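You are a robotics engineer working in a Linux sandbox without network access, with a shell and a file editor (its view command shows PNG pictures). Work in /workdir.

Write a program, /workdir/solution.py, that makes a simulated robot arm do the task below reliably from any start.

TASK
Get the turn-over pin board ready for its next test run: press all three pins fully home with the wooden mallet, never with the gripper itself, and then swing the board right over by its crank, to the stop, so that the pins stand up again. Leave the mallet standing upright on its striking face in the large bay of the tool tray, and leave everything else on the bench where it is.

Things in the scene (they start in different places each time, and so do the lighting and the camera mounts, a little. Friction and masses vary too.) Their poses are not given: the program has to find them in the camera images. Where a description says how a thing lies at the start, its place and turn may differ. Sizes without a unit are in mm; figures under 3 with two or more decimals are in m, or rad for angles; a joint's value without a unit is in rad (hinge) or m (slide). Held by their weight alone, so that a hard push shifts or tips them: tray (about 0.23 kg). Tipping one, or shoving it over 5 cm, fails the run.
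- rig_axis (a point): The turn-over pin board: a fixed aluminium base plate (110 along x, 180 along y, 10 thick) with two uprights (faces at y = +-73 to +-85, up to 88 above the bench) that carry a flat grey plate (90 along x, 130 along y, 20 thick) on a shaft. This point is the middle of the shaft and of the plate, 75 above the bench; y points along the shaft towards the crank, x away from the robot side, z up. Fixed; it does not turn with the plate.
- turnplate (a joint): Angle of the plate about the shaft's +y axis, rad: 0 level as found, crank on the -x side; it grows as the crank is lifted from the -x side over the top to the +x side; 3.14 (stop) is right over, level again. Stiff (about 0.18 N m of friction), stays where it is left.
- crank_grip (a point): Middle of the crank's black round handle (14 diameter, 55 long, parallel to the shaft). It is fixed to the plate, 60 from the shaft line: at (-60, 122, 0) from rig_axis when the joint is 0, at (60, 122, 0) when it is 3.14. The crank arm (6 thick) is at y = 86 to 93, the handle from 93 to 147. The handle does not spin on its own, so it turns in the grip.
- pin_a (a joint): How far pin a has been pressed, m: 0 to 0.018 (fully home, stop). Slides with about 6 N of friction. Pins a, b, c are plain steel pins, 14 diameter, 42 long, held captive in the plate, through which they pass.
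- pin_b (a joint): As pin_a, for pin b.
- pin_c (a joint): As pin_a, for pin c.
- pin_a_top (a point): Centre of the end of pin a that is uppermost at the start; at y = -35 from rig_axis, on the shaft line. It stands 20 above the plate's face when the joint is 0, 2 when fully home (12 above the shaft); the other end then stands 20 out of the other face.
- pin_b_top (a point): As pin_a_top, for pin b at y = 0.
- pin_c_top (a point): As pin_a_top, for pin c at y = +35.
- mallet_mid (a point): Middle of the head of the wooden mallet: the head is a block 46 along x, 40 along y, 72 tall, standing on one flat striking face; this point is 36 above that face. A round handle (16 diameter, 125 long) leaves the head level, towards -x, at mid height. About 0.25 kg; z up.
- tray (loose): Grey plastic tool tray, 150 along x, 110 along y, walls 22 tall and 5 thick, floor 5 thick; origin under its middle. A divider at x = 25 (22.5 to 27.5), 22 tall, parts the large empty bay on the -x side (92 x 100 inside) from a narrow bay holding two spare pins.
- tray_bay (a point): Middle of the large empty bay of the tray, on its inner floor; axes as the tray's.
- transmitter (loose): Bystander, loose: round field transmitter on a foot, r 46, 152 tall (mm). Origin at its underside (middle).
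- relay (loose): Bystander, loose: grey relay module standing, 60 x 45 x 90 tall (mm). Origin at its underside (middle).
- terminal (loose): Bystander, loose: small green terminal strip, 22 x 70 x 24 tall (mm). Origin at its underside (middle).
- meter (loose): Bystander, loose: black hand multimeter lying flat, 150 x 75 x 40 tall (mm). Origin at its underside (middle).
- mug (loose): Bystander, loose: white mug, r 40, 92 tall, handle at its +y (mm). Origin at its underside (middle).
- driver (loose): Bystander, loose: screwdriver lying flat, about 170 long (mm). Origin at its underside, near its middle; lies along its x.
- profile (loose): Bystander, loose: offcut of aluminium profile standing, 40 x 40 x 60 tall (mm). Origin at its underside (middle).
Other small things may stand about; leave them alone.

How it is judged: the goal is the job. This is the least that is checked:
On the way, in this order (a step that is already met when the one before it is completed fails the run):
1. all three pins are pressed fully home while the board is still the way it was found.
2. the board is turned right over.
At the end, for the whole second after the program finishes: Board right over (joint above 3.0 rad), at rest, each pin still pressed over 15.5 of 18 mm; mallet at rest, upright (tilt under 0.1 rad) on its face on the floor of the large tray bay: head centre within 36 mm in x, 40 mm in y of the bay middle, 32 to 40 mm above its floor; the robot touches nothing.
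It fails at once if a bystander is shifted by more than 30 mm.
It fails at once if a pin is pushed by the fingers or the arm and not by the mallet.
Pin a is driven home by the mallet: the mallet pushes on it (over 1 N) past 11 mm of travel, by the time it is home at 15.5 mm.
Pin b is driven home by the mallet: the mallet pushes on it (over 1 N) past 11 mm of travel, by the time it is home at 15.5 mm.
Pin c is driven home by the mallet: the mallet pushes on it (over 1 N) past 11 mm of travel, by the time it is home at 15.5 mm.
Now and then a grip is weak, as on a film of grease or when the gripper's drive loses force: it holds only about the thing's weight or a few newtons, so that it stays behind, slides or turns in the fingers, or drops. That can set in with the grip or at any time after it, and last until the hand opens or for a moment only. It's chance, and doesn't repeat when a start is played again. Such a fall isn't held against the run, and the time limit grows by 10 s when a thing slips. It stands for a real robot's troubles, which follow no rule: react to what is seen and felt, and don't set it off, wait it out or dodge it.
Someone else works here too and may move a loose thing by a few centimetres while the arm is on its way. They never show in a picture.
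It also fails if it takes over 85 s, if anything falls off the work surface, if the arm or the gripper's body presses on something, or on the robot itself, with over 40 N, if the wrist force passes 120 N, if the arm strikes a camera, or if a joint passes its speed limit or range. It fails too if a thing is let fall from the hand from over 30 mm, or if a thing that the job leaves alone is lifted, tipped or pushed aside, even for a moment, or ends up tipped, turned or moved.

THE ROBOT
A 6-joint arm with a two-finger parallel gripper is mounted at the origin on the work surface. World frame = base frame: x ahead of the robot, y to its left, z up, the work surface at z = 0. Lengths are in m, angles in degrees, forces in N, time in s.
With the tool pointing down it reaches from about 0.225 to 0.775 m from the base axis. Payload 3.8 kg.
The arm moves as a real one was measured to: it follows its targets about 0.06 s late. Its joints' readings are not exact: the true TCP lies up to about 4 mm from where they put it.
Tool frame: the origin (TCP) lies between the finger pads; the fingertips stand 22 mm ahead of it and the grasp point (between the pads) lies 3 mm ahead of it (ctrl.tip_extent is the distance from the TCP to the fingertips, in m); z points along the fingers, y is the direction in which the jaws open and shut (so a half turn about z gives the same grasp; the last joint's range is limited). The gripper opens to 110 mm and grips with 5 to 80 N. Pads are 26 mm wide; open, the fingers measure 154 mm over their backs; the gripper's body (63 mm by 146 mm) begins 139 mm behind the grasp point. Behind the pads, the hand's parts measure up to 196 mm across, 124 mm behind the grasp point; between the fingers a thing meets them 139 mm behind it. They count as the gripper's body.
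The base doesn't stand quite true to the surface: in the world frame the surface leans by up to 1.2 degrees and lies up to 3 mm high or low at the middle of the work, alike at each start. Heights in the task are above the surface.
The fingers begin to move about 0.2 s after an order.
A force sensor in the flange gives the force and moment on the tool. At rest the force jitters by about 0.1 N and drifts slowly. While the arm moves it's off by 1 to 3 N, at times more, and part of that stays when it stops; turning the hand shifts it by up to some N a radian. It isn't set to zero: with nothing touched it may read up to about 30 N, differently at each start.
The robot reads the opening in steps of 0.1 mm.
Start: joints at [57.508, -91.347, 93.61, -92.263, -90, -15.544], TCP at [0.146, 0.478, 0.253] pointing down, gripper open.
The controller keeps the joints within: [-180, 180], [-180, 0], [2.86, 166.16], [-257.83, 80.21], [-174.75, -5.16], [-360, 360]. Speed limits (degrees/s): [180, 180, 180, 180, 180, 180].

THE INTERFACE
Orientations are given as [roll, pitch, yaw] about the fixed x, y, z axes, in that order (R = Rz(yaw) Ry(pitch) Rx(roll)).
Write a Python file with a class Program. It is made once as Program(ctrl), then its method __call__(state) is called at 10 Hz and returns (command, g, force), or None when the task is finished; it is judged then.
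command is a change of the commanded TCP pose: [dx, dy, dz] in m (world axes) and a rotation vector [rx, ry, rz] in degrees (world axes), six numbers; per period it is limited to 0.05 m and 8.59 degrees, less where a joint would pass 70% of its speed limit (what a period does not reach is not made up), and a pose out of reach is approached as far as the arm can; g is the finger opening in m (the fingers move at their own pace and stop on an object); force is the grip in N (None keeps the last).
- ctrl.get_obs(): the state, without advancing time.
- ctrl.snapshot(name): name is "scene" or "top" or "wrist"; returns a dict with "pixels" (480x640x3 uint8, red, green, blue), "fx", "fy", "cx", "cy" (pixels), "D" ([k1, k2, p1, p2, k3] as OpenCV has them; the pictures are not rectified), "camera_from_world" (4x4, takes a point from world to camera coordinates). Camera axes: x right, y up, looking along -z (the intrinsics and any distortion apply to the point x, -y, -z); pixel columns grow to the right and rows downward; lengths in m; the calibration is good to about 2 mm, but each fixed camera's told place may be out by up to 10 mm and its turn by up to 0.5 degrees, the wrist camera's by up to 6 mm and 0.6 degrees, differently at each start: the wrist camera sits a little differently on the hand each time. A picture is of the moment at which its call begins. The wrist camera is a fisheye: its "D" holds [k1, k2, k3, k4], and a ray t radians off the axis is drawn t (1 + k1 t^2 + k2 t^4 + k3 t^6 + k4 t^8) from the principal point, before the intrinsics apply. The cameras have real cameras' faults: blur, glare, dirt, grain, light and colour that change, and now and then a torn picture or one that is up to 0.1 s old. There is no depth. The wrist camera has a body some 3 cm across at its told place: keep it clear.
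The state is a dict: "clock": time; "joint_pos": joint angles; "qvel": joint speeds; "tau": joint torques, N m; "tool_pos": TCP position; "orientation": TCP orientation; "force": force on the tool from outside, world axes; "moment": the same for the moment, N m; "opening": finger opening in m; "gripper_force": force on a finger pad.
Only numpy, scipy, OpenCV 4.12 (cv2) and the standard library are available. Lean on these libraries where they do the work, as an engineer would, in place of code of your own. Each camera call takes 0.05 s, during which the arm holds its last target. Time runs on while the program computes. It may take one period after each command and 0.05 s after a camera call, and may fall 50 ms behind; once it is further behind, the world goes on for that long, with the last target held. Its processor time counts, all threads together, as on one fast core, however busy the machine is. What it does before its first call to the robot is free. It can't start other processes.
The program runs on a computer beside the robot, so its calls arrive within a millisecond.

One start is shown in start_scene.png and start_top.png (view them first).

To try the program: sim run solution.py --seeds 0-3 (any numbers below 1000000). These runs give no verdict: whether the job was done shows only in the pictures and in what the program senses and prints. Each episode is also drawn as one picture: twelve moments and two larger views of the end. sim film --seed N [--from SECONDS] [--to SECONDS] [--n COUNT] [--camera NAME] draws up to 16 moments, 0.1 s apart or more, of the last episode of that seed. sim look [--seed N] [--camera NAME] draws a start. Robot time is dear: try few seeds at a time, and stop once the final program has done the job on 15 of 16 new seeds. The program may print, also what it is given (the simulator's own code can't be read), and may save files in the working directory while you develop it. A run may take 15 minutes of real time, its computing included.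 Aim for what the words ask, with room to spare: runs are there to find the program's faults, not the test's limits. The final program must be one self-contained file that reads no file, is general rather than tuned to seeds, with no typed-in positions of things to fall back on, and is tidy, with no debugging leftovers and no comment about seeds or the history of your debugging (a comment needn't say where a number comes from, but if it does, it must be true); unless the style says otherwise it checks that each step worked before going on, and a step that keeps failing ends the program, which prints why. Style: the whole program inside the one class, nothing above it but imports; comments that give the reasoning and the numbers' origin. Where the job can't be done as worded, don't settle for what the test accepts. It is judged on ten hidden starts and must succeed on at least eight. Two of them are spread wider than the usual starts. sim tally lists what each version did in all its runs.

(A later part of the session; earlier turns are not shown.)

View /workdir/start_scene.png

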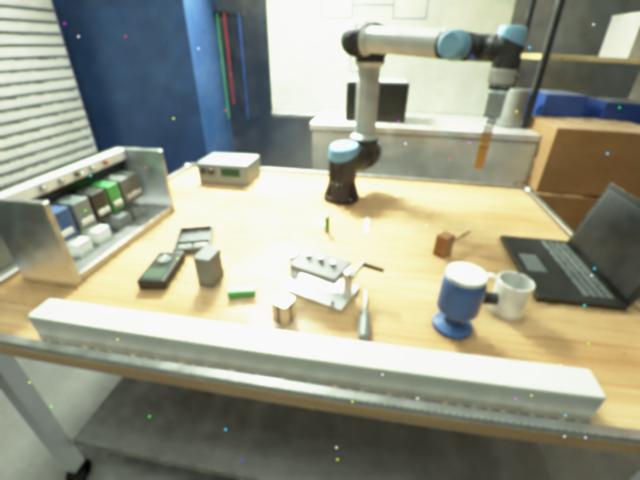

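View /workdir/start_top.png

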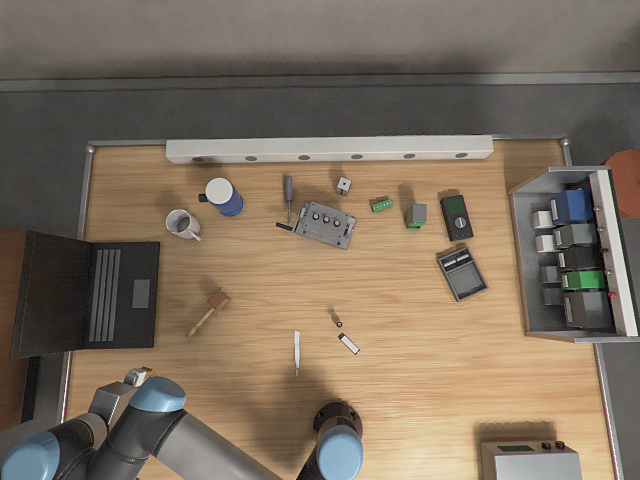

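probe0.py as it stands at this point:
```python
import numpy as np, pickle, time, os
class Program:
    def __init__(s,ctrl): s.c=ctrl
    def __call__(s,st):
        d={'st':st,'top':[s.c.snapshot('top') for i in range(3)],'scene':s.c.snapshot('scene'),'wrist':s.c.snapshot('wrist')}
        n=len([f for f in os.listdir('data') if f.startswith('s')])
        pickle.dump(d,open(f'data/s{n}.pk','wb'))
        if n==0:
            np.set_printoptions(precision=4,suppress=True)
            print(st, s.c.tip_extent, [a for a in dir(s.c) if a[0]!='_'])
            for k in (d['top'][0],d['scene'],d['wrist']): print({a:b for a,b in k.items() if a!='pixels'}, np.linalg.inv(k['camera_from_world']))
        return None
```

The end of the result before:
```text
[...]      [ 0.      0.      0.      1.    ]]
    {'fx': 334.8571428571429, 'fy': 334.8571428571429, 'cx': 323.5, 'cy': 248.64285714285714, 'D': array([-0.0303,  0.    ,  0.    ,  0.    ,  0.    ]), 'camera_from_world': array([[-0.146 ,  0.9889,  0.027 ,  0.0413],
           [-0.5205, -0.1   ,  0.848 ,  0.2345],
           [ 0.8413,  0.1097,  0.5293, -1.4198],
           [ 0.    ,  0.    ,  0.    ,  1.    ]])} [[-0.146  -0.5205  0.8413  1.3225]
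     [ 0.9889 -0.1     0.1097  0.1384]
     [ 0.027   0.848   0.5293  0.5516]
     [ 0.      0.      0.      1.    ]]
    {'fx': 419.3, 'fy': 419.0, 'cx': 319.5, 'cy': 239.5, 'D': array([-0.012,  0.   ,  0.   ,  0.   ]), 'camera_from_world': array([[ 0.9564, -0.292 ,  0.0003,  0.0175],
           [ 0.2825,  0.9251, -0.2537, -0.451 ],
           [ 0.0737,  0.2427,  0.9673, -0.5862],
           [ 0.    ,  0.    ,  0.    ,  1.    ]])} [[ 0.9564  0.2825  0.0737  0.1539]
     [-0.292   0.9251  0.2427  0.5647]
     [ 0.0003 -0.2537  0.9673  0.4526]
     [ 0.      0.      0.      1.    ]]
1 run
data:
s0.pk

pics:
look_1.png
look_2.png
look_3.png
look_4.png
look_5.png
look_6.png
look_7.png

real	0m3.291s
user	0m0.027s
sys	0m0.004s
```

```bash
cd /workdir; sed -i "s/if n==0:/if False:/" probe0.py; for s in $(seq 1 19); do sim run probe0.py --seeds $s | head -1; done; cat > lib.py <<'E'
import numpy as np, cv2, pickle
def proj(s,P,fish=False):
    T=s['camera_from_world']; q=(P@T[:3,:3].T+T[:3,3])*[1,-1,-1]
    D=s['D']
    if len(D)==4:
        r=np.hypot(q[...,0],q[...,1])+1e-12; t=np.arctan2(r,q[...,2]); k=t*(1+D[0]*t**2+D[1]*t**4)/r
        x,y=q[...,0]*k,q[...,1]*k
    else:
        x,y=q[...,0]/q[...,2],q[...,1]/q[...,2]; r2=x*x+y*y; k=1+D[0]*r2+D[1]*r2**2+D[4]*r2**3
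        x,y=x*k+2*D[2]*x*y+D[3]*(r2+2*x*x),y*k+D[2]*(r2+2*y*y)+2*D[3]*x*y
    return np.stack([x*s['fx']+s['cx'],y*s['fy']+s['cy']],-1)
def ortho(s,z,x0,x1,y0,y1,res):
    X,Y=np.meshgrid(np.arange(x1,x0,-res),np.arange(y1,y0,-res),indexing='ij')
    uv=proj(s,np.stack([X,Y,X*0+z],-1)).astype(np.float32)
    return cv2.remap(s['pixels'],uv[...,0],uv[...,1],cv2.INTER_CUBIC)
E
python3 -c "
from lib import *
im=[ortho(pickle.load(open(f'data/s{i}.pk','rb'))['top'][0],0.03,0.2,0.85,-0.55,0.55,0.0018)[...,::-1] for i in range(20)]
cv2.imwrite('m.png',np.vstack([np.hstack(im[i:i+3]) for i in (0,3,6)]))
im+=im[:1]
cv2.imwrite('m2.png',np.vstack([np.hstack(im[i:i+3]) for i in (9,12,15,18)]))"
```

View /workdir/m.png

View /workdir/m2.png

```text
seed 1: ran (1.55 s)
seed 2: ran (1.55 s)
seed 3: ran (1.55 s)
seed 4: ran (1.55 s)
seed 5: ran (1.55 s)
seed 6: ran (1.55 s)
seed 7: ran (1.55 s)
seed 8: ran (1.55 s)
seed 9: ran (1.55 s)
seed 10: ran (1.55 s)
seed 11: ran (1.55 s)
seed 12: ran (1.55 s)
seed 13: ran (1.55 s)
seed 14: ran (1.55 s)
seed 15: ran (1.55 s)
seed 16: ran (1.55 s)
seed 17: ran (1.55 s)
seed 18: ran (1.55 s)
seed 19: ran (1.55 s)
```

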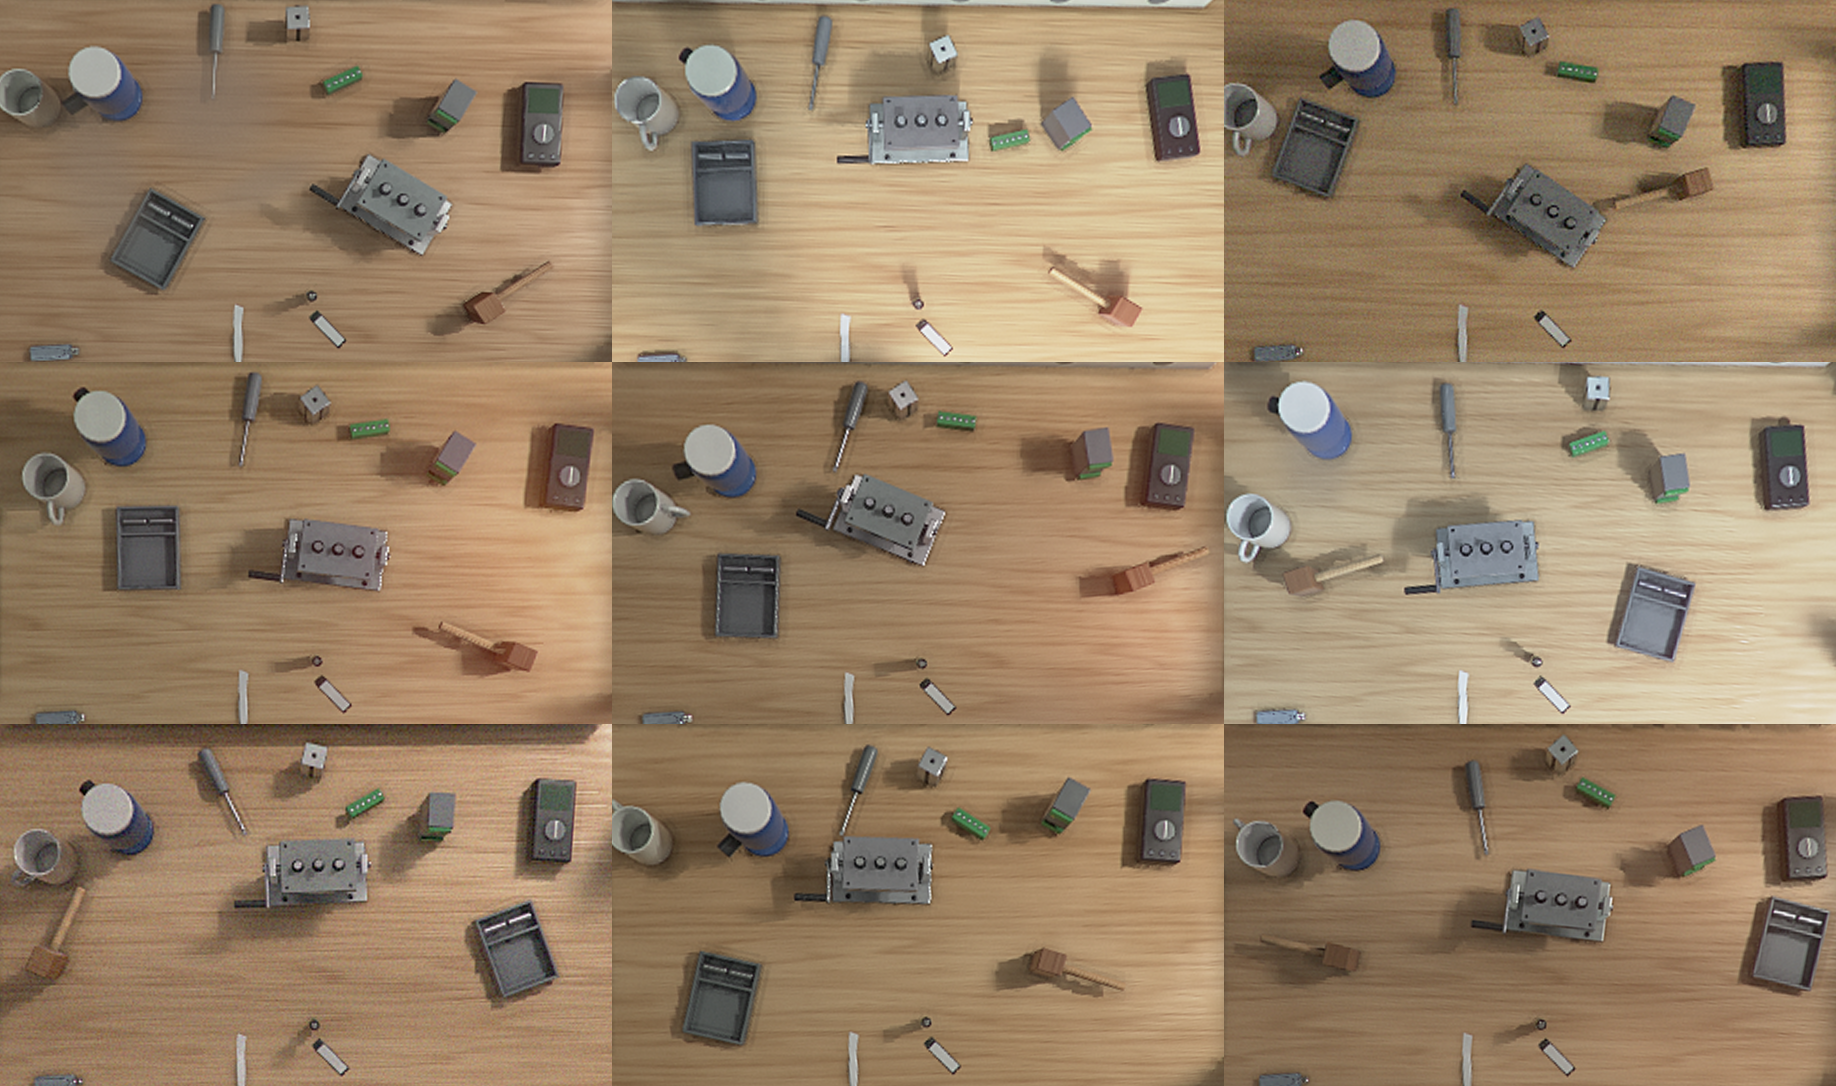

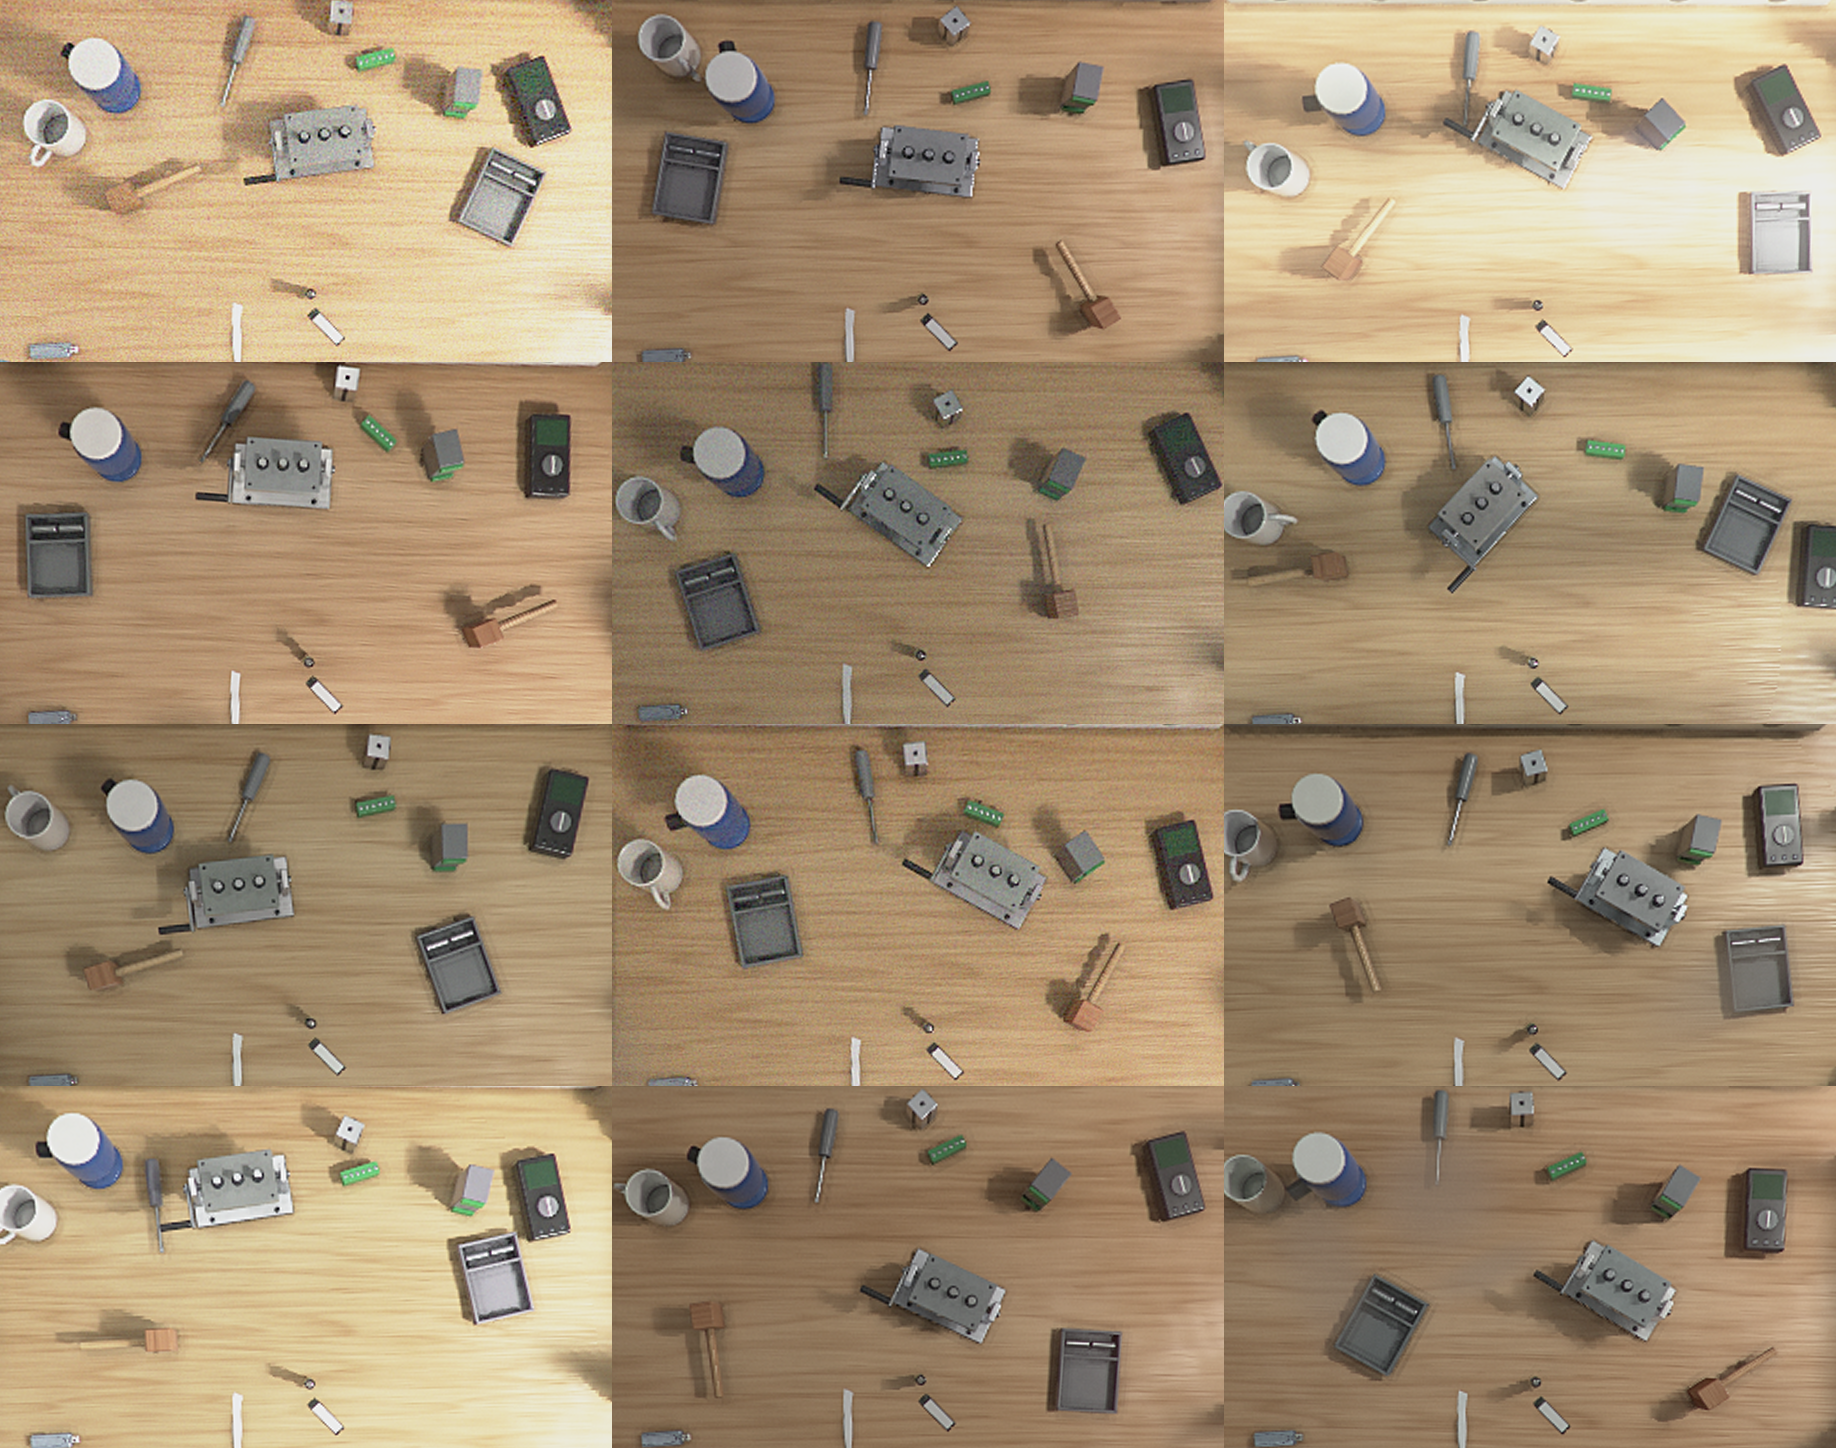

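```bash
cd /workdir; cat > v1.py <<'E'
from lib import *
import time
cv2.setNumThreads(1)
def ortho2(s,img,z,x0,y0,nx,ny,res):
    T=s['camera_from_world'][:3]*np.array([[1],[-1],[-1]])
    H=T@np.array([[0,res,x0],[res,0,y0],[0,0,z],[0,0,1]])
    K=np.array([[s['fx'],0,s['cx']],[0,s['fy'],s['cy']],[0,0,1]])
    f=cv2.fisheye.initUndistortRectifyMap if len(s['D'])==4 else cv2.initUndistortRectifyMap
    u,v=f(K,s['D'],np.linalg.inv(H),np.eye(3),(ny,nx),cv2.CV_32FC1)
    return cv2.remap(img,u,v,cv2.INTER_LINEAR,borderMode=cv2.BORDER_REPLICATE)
def feat(px):
    l=np.log(cv2.GaussianBlur(px.astype(np.float32),(0,0),.7)+12)
    return cv2.transform(l,np.array([[.33,.33,.33],[2.5,-2.5,0],[0,1.5,-1.5]],np.float32))
def rect(x0,x1,y0,y1,z): return [(x0,y0,x1,y0,z),(x1,y0,x1,y1,z),(x1,y1,x0,y1,z),(x0,y1,x0,y0,z)]
def pts(segs,step):
    o=[]
    for x0,y0,x1,y1,z in segs:
        n=max(1,round(np.hypot(x1-x0,y1-y0)/step))
        for t in (np.arange(n)+.5)/n: o.append((x0+t*(x1-x0),y0+t*(y1-y0),z,np.arctan2(y1-y0,x1-x0)+np.pi/2))
    return np.array(o)*[1e-3,1e-3,1e-3,1]
M={'mallet':np.vstack([pts(rect(-23,23,-20,20,72),7),pts([(-148,8,-40,8,36),(-148,-8,-40,-8,36)],12),pts([(-148,-6,-148,6,36)],6)]),
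'tray':pts(rect(-75,75,-55,55,22)+rect(-70,22.5,-50,50,22)+[(27.5,-50,27.5,50,22),(70,-50,70,50,22)],18),
'rig':np.vstack([pts(rect(-45,45,-65,65,85),16),pts([(-67,97,-67,147,75),(-53,97,-53,147,75),(-66,147,-54,147,75)],7),pts([(-55,-90,-55,90,10)],20),
 np.array([(.008*np.cos(a),y+.008*np.sin(a),.1,a) for y in(-.035,0,.035) for a in np.arange(6)*np.pi/3])])}
def search(s,F,name,x0,y0,nx,ny,res,yaws):
    m=M[name]; pad=int(.17/res); R={}
    for z in set(m[:,2]):
        o=ortho2(s,F,z,x0-pad*res,y0-pad*res,nx+2*pad,ny+2*pad,res)
        gx=cv2.Sobel(o,-1,0,1,scale=1/8); gy=cv2.Sobel(o,-1,1,0,scale=1/8)
        one=np.ones((1,3),np.float32)
        a,b,c=[cv2.transform(q,one) for q in (gx*gx,gx*gy,gy*gy)]
        d=1/(a+c+.06**2); p,q=(a-c)*d,2*b*d; e=(a+c)*d
        R[z]=[cv2.GaussianBlur(cv2.dilate(np.maximum(p*np.float32(np.cos(2*t))+q*np.float32(np.sin(2*t)),0),np.ones((1,1))),(0,0),.6) for t in np.arange(12)*np.pi/12]
    best=np.zeros((nx,ny),np.float32); by=np.zeros((nx,ny))
    for yaw in yaws:
        acc=np.zeros((nx,ny),np.float32); c,sn=np.cos(yaw),np.sin(yaw)
        for x,y,z,t in m:
            i=pad+round((c*x-sn*y)/res); j=pad+round((sn*x+c*y)/res)
            acc+=R[z][round((t+yaw)/np.pi*12)%12][i:i+nx,j:j+ny]
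        k=acc>best; best[k]=acc[k]; by[k]=yaw
    best/=len(m)
    if name=='mallet':
        o=ortho2(s,F,.072,x0,y0,nx,ny,res)[...,1]
        red=cv2.blur(o,(11,11))-cv2.blur(o,(41,41))
        best+=np.clip(red,-.1,.2)*1.5
    out=[]
    for k in range(3):
        i,j=np.unravel_index(best.argmax(),best.shape); out.append((best[i,j],x0+i*res,y0+j*res,by[i,j]))
        cv2.circle(best,(int(j),int(i)),int(.04/res),0,-1)
    return np.array(out)
if __name__=='__main__':
  np.set_printoptions(precision=3,suppress=True,linewidth=200)
  ims=[];RES={}
  for n in range(20):
    d=pickle.load(open(f'data/s{n}.pk','rb')); s=d['top'][0]
    px=np.median([t['pixels'] for t in d['top']],0); F=feat(px); t=time.time(); im=s['pixels'].copy(); o=[]
    for name in M:
        r=search(s,F,name,.18,-.58,220,387,.003,np.radians(np.arange(-180,180,3) if name=='mallet' else np.arange(-75,76,3)))
        o+=[r[0],r[1,0].round(2)]; RES[n,name]=r[0,1:]
        _,x,y,a=r[0]; m=M[name]; P=np.c_[x+np.cos(a)*m[:,0]-np.sin(a)*m[:,1],y+np.sin(a)*m[:,0]+np.cos(a)*m[:,1],m[:,2]]
        for u in proj(s,P): im[int(u[1]),int(u[0])]=(255,0,0)
    print(n,*o,round(time.time()-t,2)); ims.append(im[160:380,130:530,::-1])
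  pickle.dump(RES,open('data/res.pk','wb'))
  cv2.imwrite('m.png',np.vstack([np.hstack(ims[i:i+4]) for i in range(0,20,4)]))
E
python3 v1.py
```

View /workdir/m.png

```text
0 [ 0.755  0.561 -0.358 -3.142] 0.74 [ 0.717  0.42   0.269 -0.524] 0.61 [ 0.578  0.486 -0.163 -0.524] 0.37 0.45
1 [ 0.878  0.291 -0.361 -2.042] 0.78 [0.721 0.525 0.35  0.   ] 0.48 [ 0.596  0.615 -0.007  0.   ] 0.36 0.53
2 [ 0.779  0.516 -0.292 -1.309] 0.7 [ 0.639  0.588  0.389 -0.367] 0.63 [ 0.536  0.465 -0.037 -0.576] 0.34 0.47
3 [ 0.843  0.321 -0.373 -1.99 ] 0.83 [0.718 0.516 0.287 0.   ] 0.58 [ 0.578  0.507 -0.055 -0.105] 0.41 0.42
4 [ 0.808  0.459 -0.385  1.937] 0.76 [ 0.714  0.432  0.311 -0.052] 0.6 [ 0.589  0.573  0.05  -0.367] 0.35 0.66
5 [0.764 0.453 0.404 1.885] 0.64 [ 0.732  0.396 -0.226 -0.262] 0.49 [0.564 0.507 0.077 0.105] 0.37 0.44
6 [0.681 0.414 0.44  2.88 ] 0.62 [ 0.766  0.447 -0.382  0.367] 0.52 [ 0.564  0.588 -0.019  0.052] 0.38 0.44
7 [ 0.718  0.705 -0.379 -0.052] 0.72 [ 0.775  0.357  0.356 -0.209] 0.63 [0.615 0.588 0.065 0.   ] 0.38 0.45
8 [ 0.827  0.576 -0.427 -0.209] 0.73 [ 0.793  0.456 -0.472 -0.262] 0.55 [ 0.584  0.525 -0.049 -0.157] 0.39 0.41
9 [ 0.729  0.555 -0.58   3.089] 0.72 [ 0.688  0.498 -0.355 -0.471] 0.47 [ 0.493  0.597 -0.031  0.157] 0.34 0.44
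10 [ 0.831  0.288 -0.325 -2.618] 0.67 [ 0.716  0.531  0.413 -0.157] 0.64 [ 0.573  0.564 -0.019 -0.105] 0.35 0.42
11 [ 0.688  0.684 -0.376  0.471] 0.66 [ 0.588  0.432 -0.454  0.   ] 0.5 [ 0.514  0.606 -0.01  -0.471] 0.33 0.43
12 [ 0.861  0.363 -0.313  1.937] 0.73 [0.775 0.504 0.449 0.052] 0.48 [ 0.627  0.651  0.041 -0.052] 0.38 0.42
13 [ 0.655  0.411 -0.244 -2.985] 0.6 [0.633 0.42  0.362 0.314] 0.42 [ 0.557  0.579  0.02  -0.628] 0.36 0.46
14 [ 0.768  0.507 -0.562  0.052] 0.7 [ 0.723  0.558 -0.391 -0.419] 0.56 [0.576 0.585 0.083 0.838] 0.37 0.47
15 [0.803 0.396 0.359 1.885] 0.68 [ 0.771  0.417 -0.277  0.367] 0.46 [0.619 0.552 0.116 0.105] 0.37 0.44
16 [ 0.79   0.327 -0.295  2.723] 0.65 [0.705 0.495 0.278 0.209] 0.45 [ 0.597  0.573 -0.133 -0.524] 0.35 0.45
17 [0.764 0.507 0.323 0.367] 0.71 [ 0.589  0.411 -0.415  0.105] 0.53 [ 0.588  0.543 -0.19  -0.524] 0.38 0.55
18 [ 0.79   0.393  0.254 -1.518] 0.77 [ 0.817  0.507 -0.343  0.209] 0.52 [0.602 0.666 0.116 0.157] 0.38 0.46
19 [ 0.707  0.714 -0.391  0.314] 0.71 [ 0.702  0.339 -0.31  -0.052] 0.58 [ 0.587  0.477 -0.058 -0.419] 0.38 0.42
```

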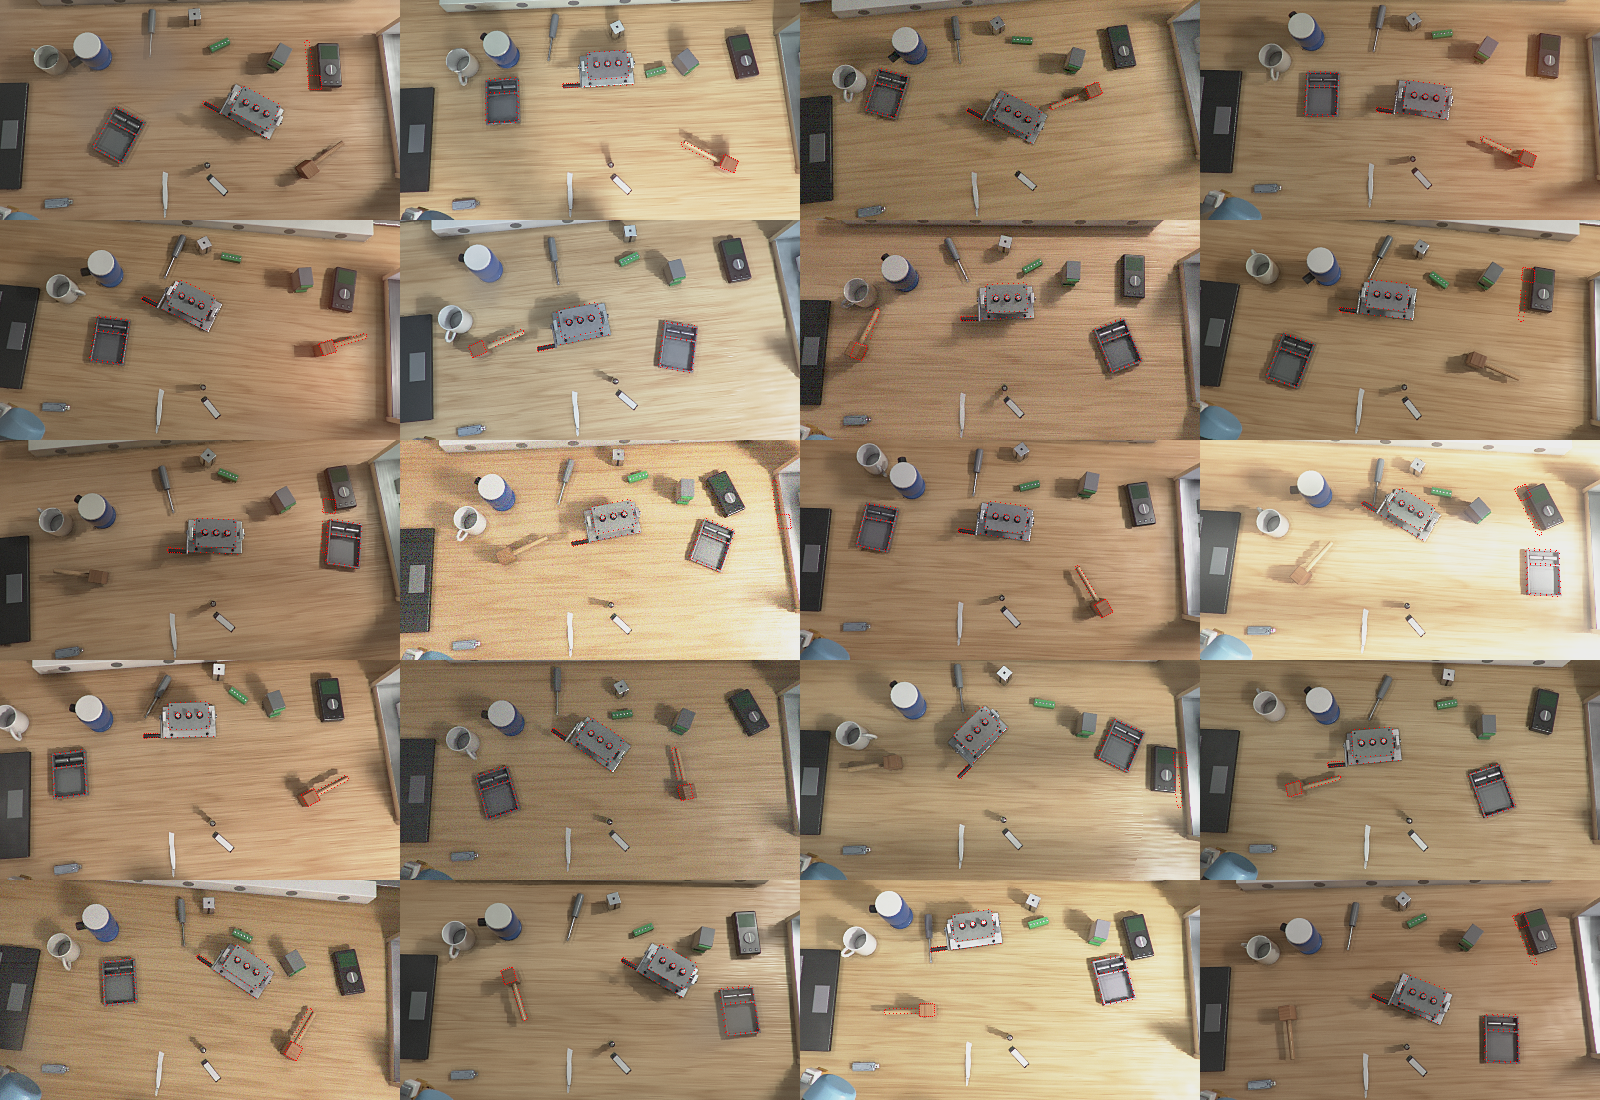

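```bash
cd /workdir; cat > t1.py <<'E'
from v1 import *
ims=[]
for n in range(20):
    d=pickle.load(open(f'data/s{n}.pk','rb')); s=d['top'][0]
    px=np.median([t['pixels'] for t in d['top']],0); F=feat(px)
    o=ortho2(s,F,.072,.18,-.58,220,387,.003)
    red=o[...,1]; yel=o[...,2]
    u=np.clip(red*100+80,0,255).astype(np.uint8); bg=(cv2.medianBlur(u,61).astype(np.float32)-80)/100
    r=cv2.erode(cv2.blur(red-bg,(3,3)),np.ones((7,7)))
    ims.append(np.clip(r*500+60,0,255)[::-1,::-1])
    i,j=np.unravel_index(r.argmax(),r.shape); a=r[i,j]; r=r.copy(); cv2.circle(r,(int(j),int(i)),15,0,-1); print(n,.18+i*.003,-.58+j*.003,a,r.max(),bg[i,j],yel[i,j],np.median(yel))
cv2.imwrite('m.png',np.vstack([np.hstack(ims[i:i+4]) for i in range(0,20,4)]))
E
python3 t1.py
```

View /workdir/m.png

```text
0 0.291 -0.289 0.17331472 0.1287919 0.47 0.4384039 0.33006024
1 0.309 -0.34299999999999997 0.52739143 0.19450536 0.29 0.3327905 0.33274707
2 0.219 0.578 0.2179082 0.20850332 0.12 0.46654066 0.40816754
3 0.318 -0.33399999999999996 0.53784263 0.40200144 0.58 0.5400456 0.38437992
4 0.447 -0.352 0.7298065 0.34805784 0.56 0.513848 0.37764305
5 0.453 0.401 0.24630961 0.23399003 0.23 0.25731826 0.25063756
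6 0.41100000000000003 0.43400000000000005 0.22586042 0.08276121 0.52 0.50674903 0.34001565
7 0.213 0.578 0.4252615 0.20538996 0.02 0.46356115 0.40698853
8 0.6719999999999999 -0.43299999999999994 0.22252259 0.17220435 0.5 0.44131106 0.36429265
9 0.22499999999999998 0.578 0.34639752 0.22098622 0.05 0.47479632 0.3539722
10 0.279 -0.31599999999999995 0.22655287 0.14648294 0.49 0.3427014 0.3605495
11 0.40800000000000003 -0.37299999999999994 0.29509276 0.26084757 0.04 0.22980067 0.29400054
12 0.486 0.527 0.29271954 0.26329425 0.16 0.36505634 0.35929587
13 0.402 -0.23499999999999993 0.17295653 0.10582431 0.38 0.39974707 0.3478552
14 0.486 0.3440000000000001 0.21142255 0.20988452 0.35 0.3580133 0.34857208
15 0.393 0.3620000000000001 0.27406266 0.24581096 0.34 0.3836158 0.36057222
16 0.32999999999999996 -0.27699999999999997 0.2981186 0.15383251 0.46 0.31194887 0.396497
17 0.498 0.32300000000000006 0.2086689 0.15487978 0.36 0.3616382 0.34620053
18 0.387 0.26 0.2958352 0.25500092 0.32 0.383709 0.3766202
19 0.441 0.3770000000000001 0.233201 0.08047954 0.47 0.40604833 0.35634273
[ WARN:0@0.850] global loadsave.cpp:1063 imwrite_ Unsupported depth image for selected encoder is fallbacked to CV_8U.
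```

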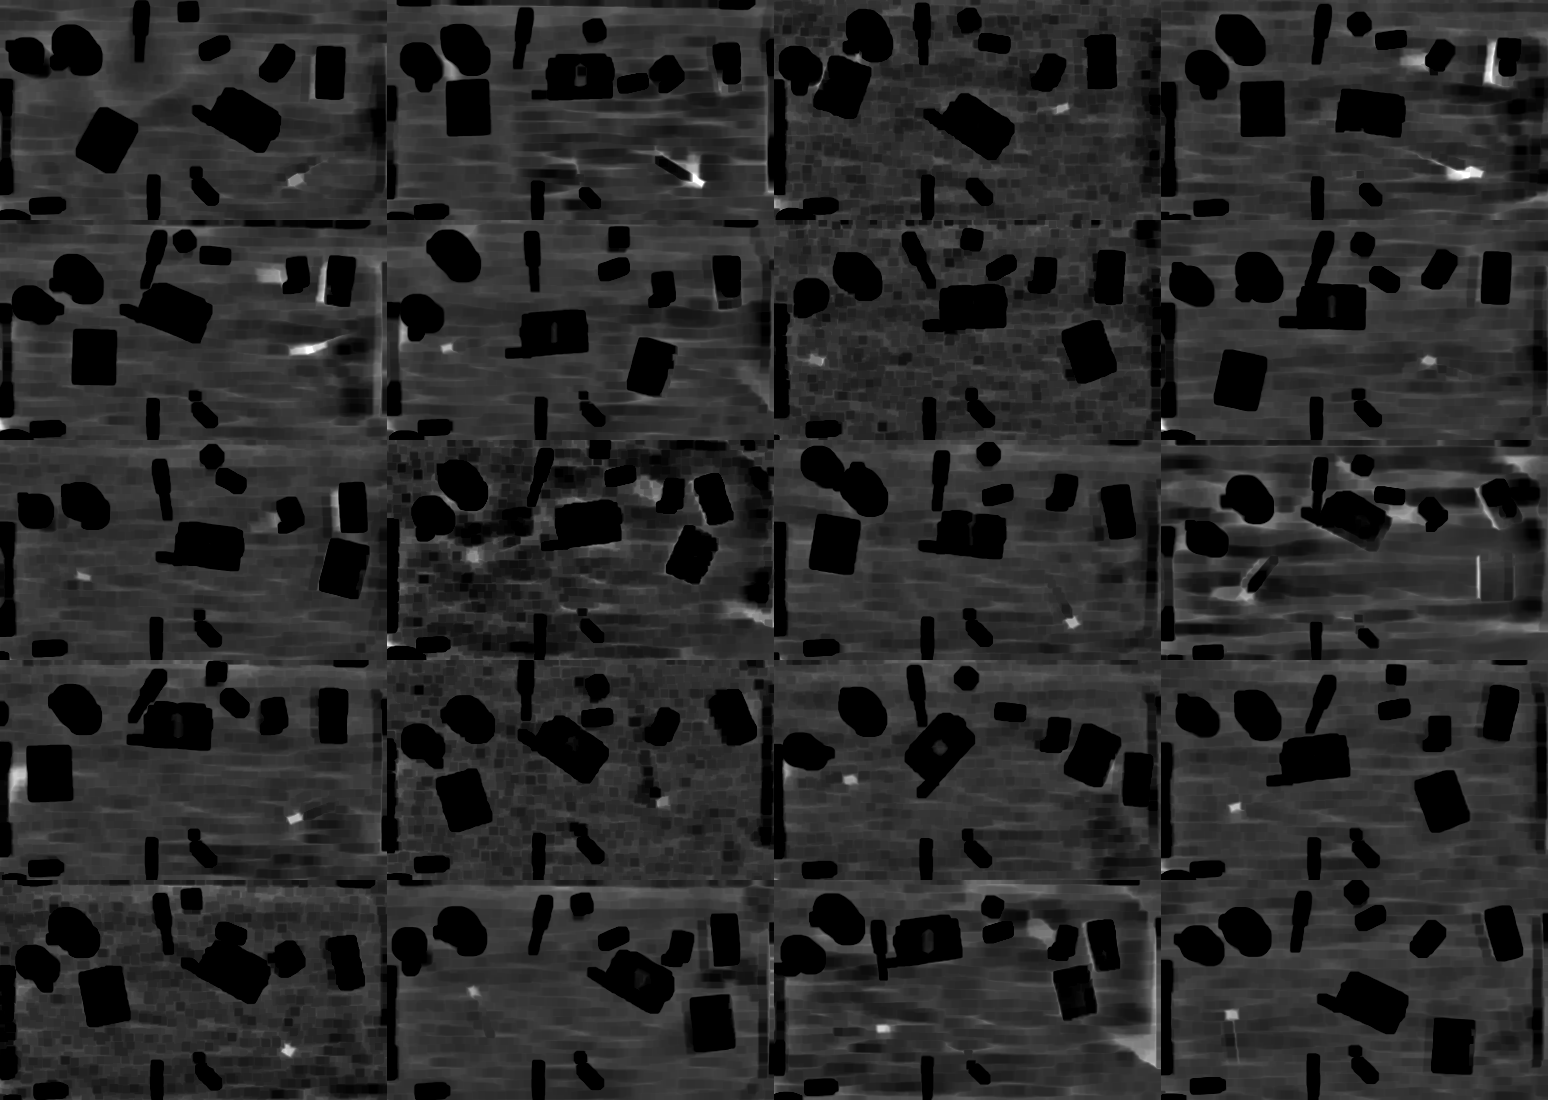

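```bash
cd /workdir; python3 - <<'E'
s=open('v1.py').read()
s=s.replace("""        R[z]=[cv2.GaussianBlur(cv2.dilate(np.maximum(p*np.float32(np.cos(2*t))+q*np.float32(np.sin(2*t)),0),np.ones((1,1))),(0,0),.6) for t in np.arange(12)*np.pi/12]""",
"""        warm=cv2.blur(o[...,1]/2.5+o[...,2]/1.5,(3,3)); grey=np.clip(2-3*warm/np.median(warm),0,1); G[z]=grey
        R[z]=[cv2.GaussianBlur(np.maximum(p*np.float32(np.cos(2*t))+q*np.float32(np.sin(2*t)),0),(0,0),.6)-(grey if name=='mallet' else 0) for t in np.arange(12)*np.pi/12]""").replace("R={}","R={};G={}")
s=s.replace("""        red=cv2.blur(o,(11,11))-cv2.blur(o,(41,41))
        best+=np.clip(red,-.1,.2)*1.5""","""        u=np.clip(o*100+80,0,255).astype(np.uint8); bg=(cv2.medianBlur(u,61).astype(np.float32)-80)/100
        bg=np.maximum(bg,np.median(o)*.7)
        red=cv2.erode(cv2.blur(o-bg,(3,3)),np.ones((7,7)))
        best+=np.clip(red,-.1,.15)*2
    if name=='tray':
        best+=.3*cv2.blur(G[.022],(31,31))[pad:-pad,pad:-pad]""")
s=s.replace("int(.04/res)","int(.07/res)")
open('v1.py','w').write(s)
E
python3 v1.py
```

View /workdir/m.png

```text
0 [ 0.8    0.297 -0.319  2.147] 0.63 [ 1.015  0.42   0.269 -0.524] 0.81 [ 0.578  0.486 -0.163 -0.524] 0.36 0.71
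1 [ 0.878  0.291 -0.361 -2.042] 0.59 [1.021 0.525 0.35  0.   ] 0.65 [ 0.596  0.615 -0.007  0.   ] 0.33 0.68
2 [ 0.816  0.516 -0.292 -1.309] 0.63 [ 0.938  0.588  0.389 -0.367] 0.83 [ 0.536  0.465 -0.037 -0.576] 0.34 0.7
3 [ 0.843  0.321 -0.373 -1.99 ] 0.83 [1.018 0.516 0.287 0.   ] 0.66 [ 0.578  0.507 -0.055 -0.105] 0.35 0.66
4 [ 0.816  0.459 -0.385  1.937] 0.76 [ 1.014  0.432  0.311 -0.052] 0.75 [ 0.589  0.573  0.05  -0.367] 0.33 0.71
5 [0.764 0.453 0.404 1.885] 0.41 [ 1.032  0.396 -0.226 -0.262] 0.71 [0.564 0.507 0.077 0.105] 0.33 0.7
6 [0.736 0.42  0.461 2.723] 0.55 [ 1.064  0.447 -0.382  0.367] 0.74 [ 0.564  0.588 -0.019  0.052] 0.35 0.7
7 [ 0.733  0.42  -0.232  1.257] 0.64 [ 1.075  0.357  0.356 -0.209] 0.82 [0.615 0.588 0.065 0.   ] 0.37 0.73
8 [ 0.713  0.675 -0.424  0.   ] 0.69 [ 1.091  0.456 -0.472 -0.262] 0.71 [ 0.584  0.525 -0.049 -0.157] 0.37 0.71
9 [0.614 0.492 0.323 1.99 ] 0.61 [ 0.983  0.498 -0.355 -0.471] 0.68 [ 0.493  0.597 -0.031  0.157] 0.33 0.71
10 [ 0.835  0.288 -0.325 -2.618] 0.4 [ 1.016  0.531  0.413 -0.157] 0.85 [ 0.573  0.564 -0.019 -0.105] 0.34 0.72
11 [0.629 0.375 0.335 2.461] 0.57 [ 0.888  0.432 -0.454  0.   ] 0.7 [ 0.514  0.606 -0.01  -0.471] 0.29 0.43
12 [ 0.861  0.363 -0.313  1.937] 0.56 [1.075 0.504 0.449 0.052] 0.7 [ 0.627  0.651  0.041 -0.052] 0.33 0.55
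13 [ 0.659  0.411 -0.238 -3.037] 0.36 [0.932 0.42  0.362 0.314] 0.7 [ 0.557  0.579  0.02  -0.628] 0.32 0.64
14 [ 0.68   0.48   0.356 -1.414] 0.43 [ 1.02   0.558 -0.391 -0.419] 0.8 [0.576 0.585 0.083 0.838] 0.37 0.62
15 [0.803 0.396 0.359 1.885] 0.51 [ 1.069  0.417 -0.277  0.367] 0.69 [0.619 0.552 0.116 0.105] 0.34 0.63
16 [ 0.79   0.327 -0.295  2.723] 0.43 [1.005 0.495 0.278 0.209] 0.67 [ 0.597  0.573 -0.133 -0.524] 0.33 0.65
17 [0.796 0.507 0.323 0.367] 0.55 [ 0.888  0.411 -0.415  0.105] 0.74 [ 0.588  0.543 -0.19  -0.524] 0.38 0.52
18 [ 0.79   0.393  0.254 -1.518] 0.58 [ 1.116  0.507 -0.343  0.209] 0.73 [0.602 0.666 0.116 0.157] 0.38 0.51
19 [0.715 0.435 0.374 0.105] 0.4 [ 1.     0.339 -0.31  -0.052] 0.79 [ 0.587  0.477 -0.058 -0.419] 0.34 0.51
```

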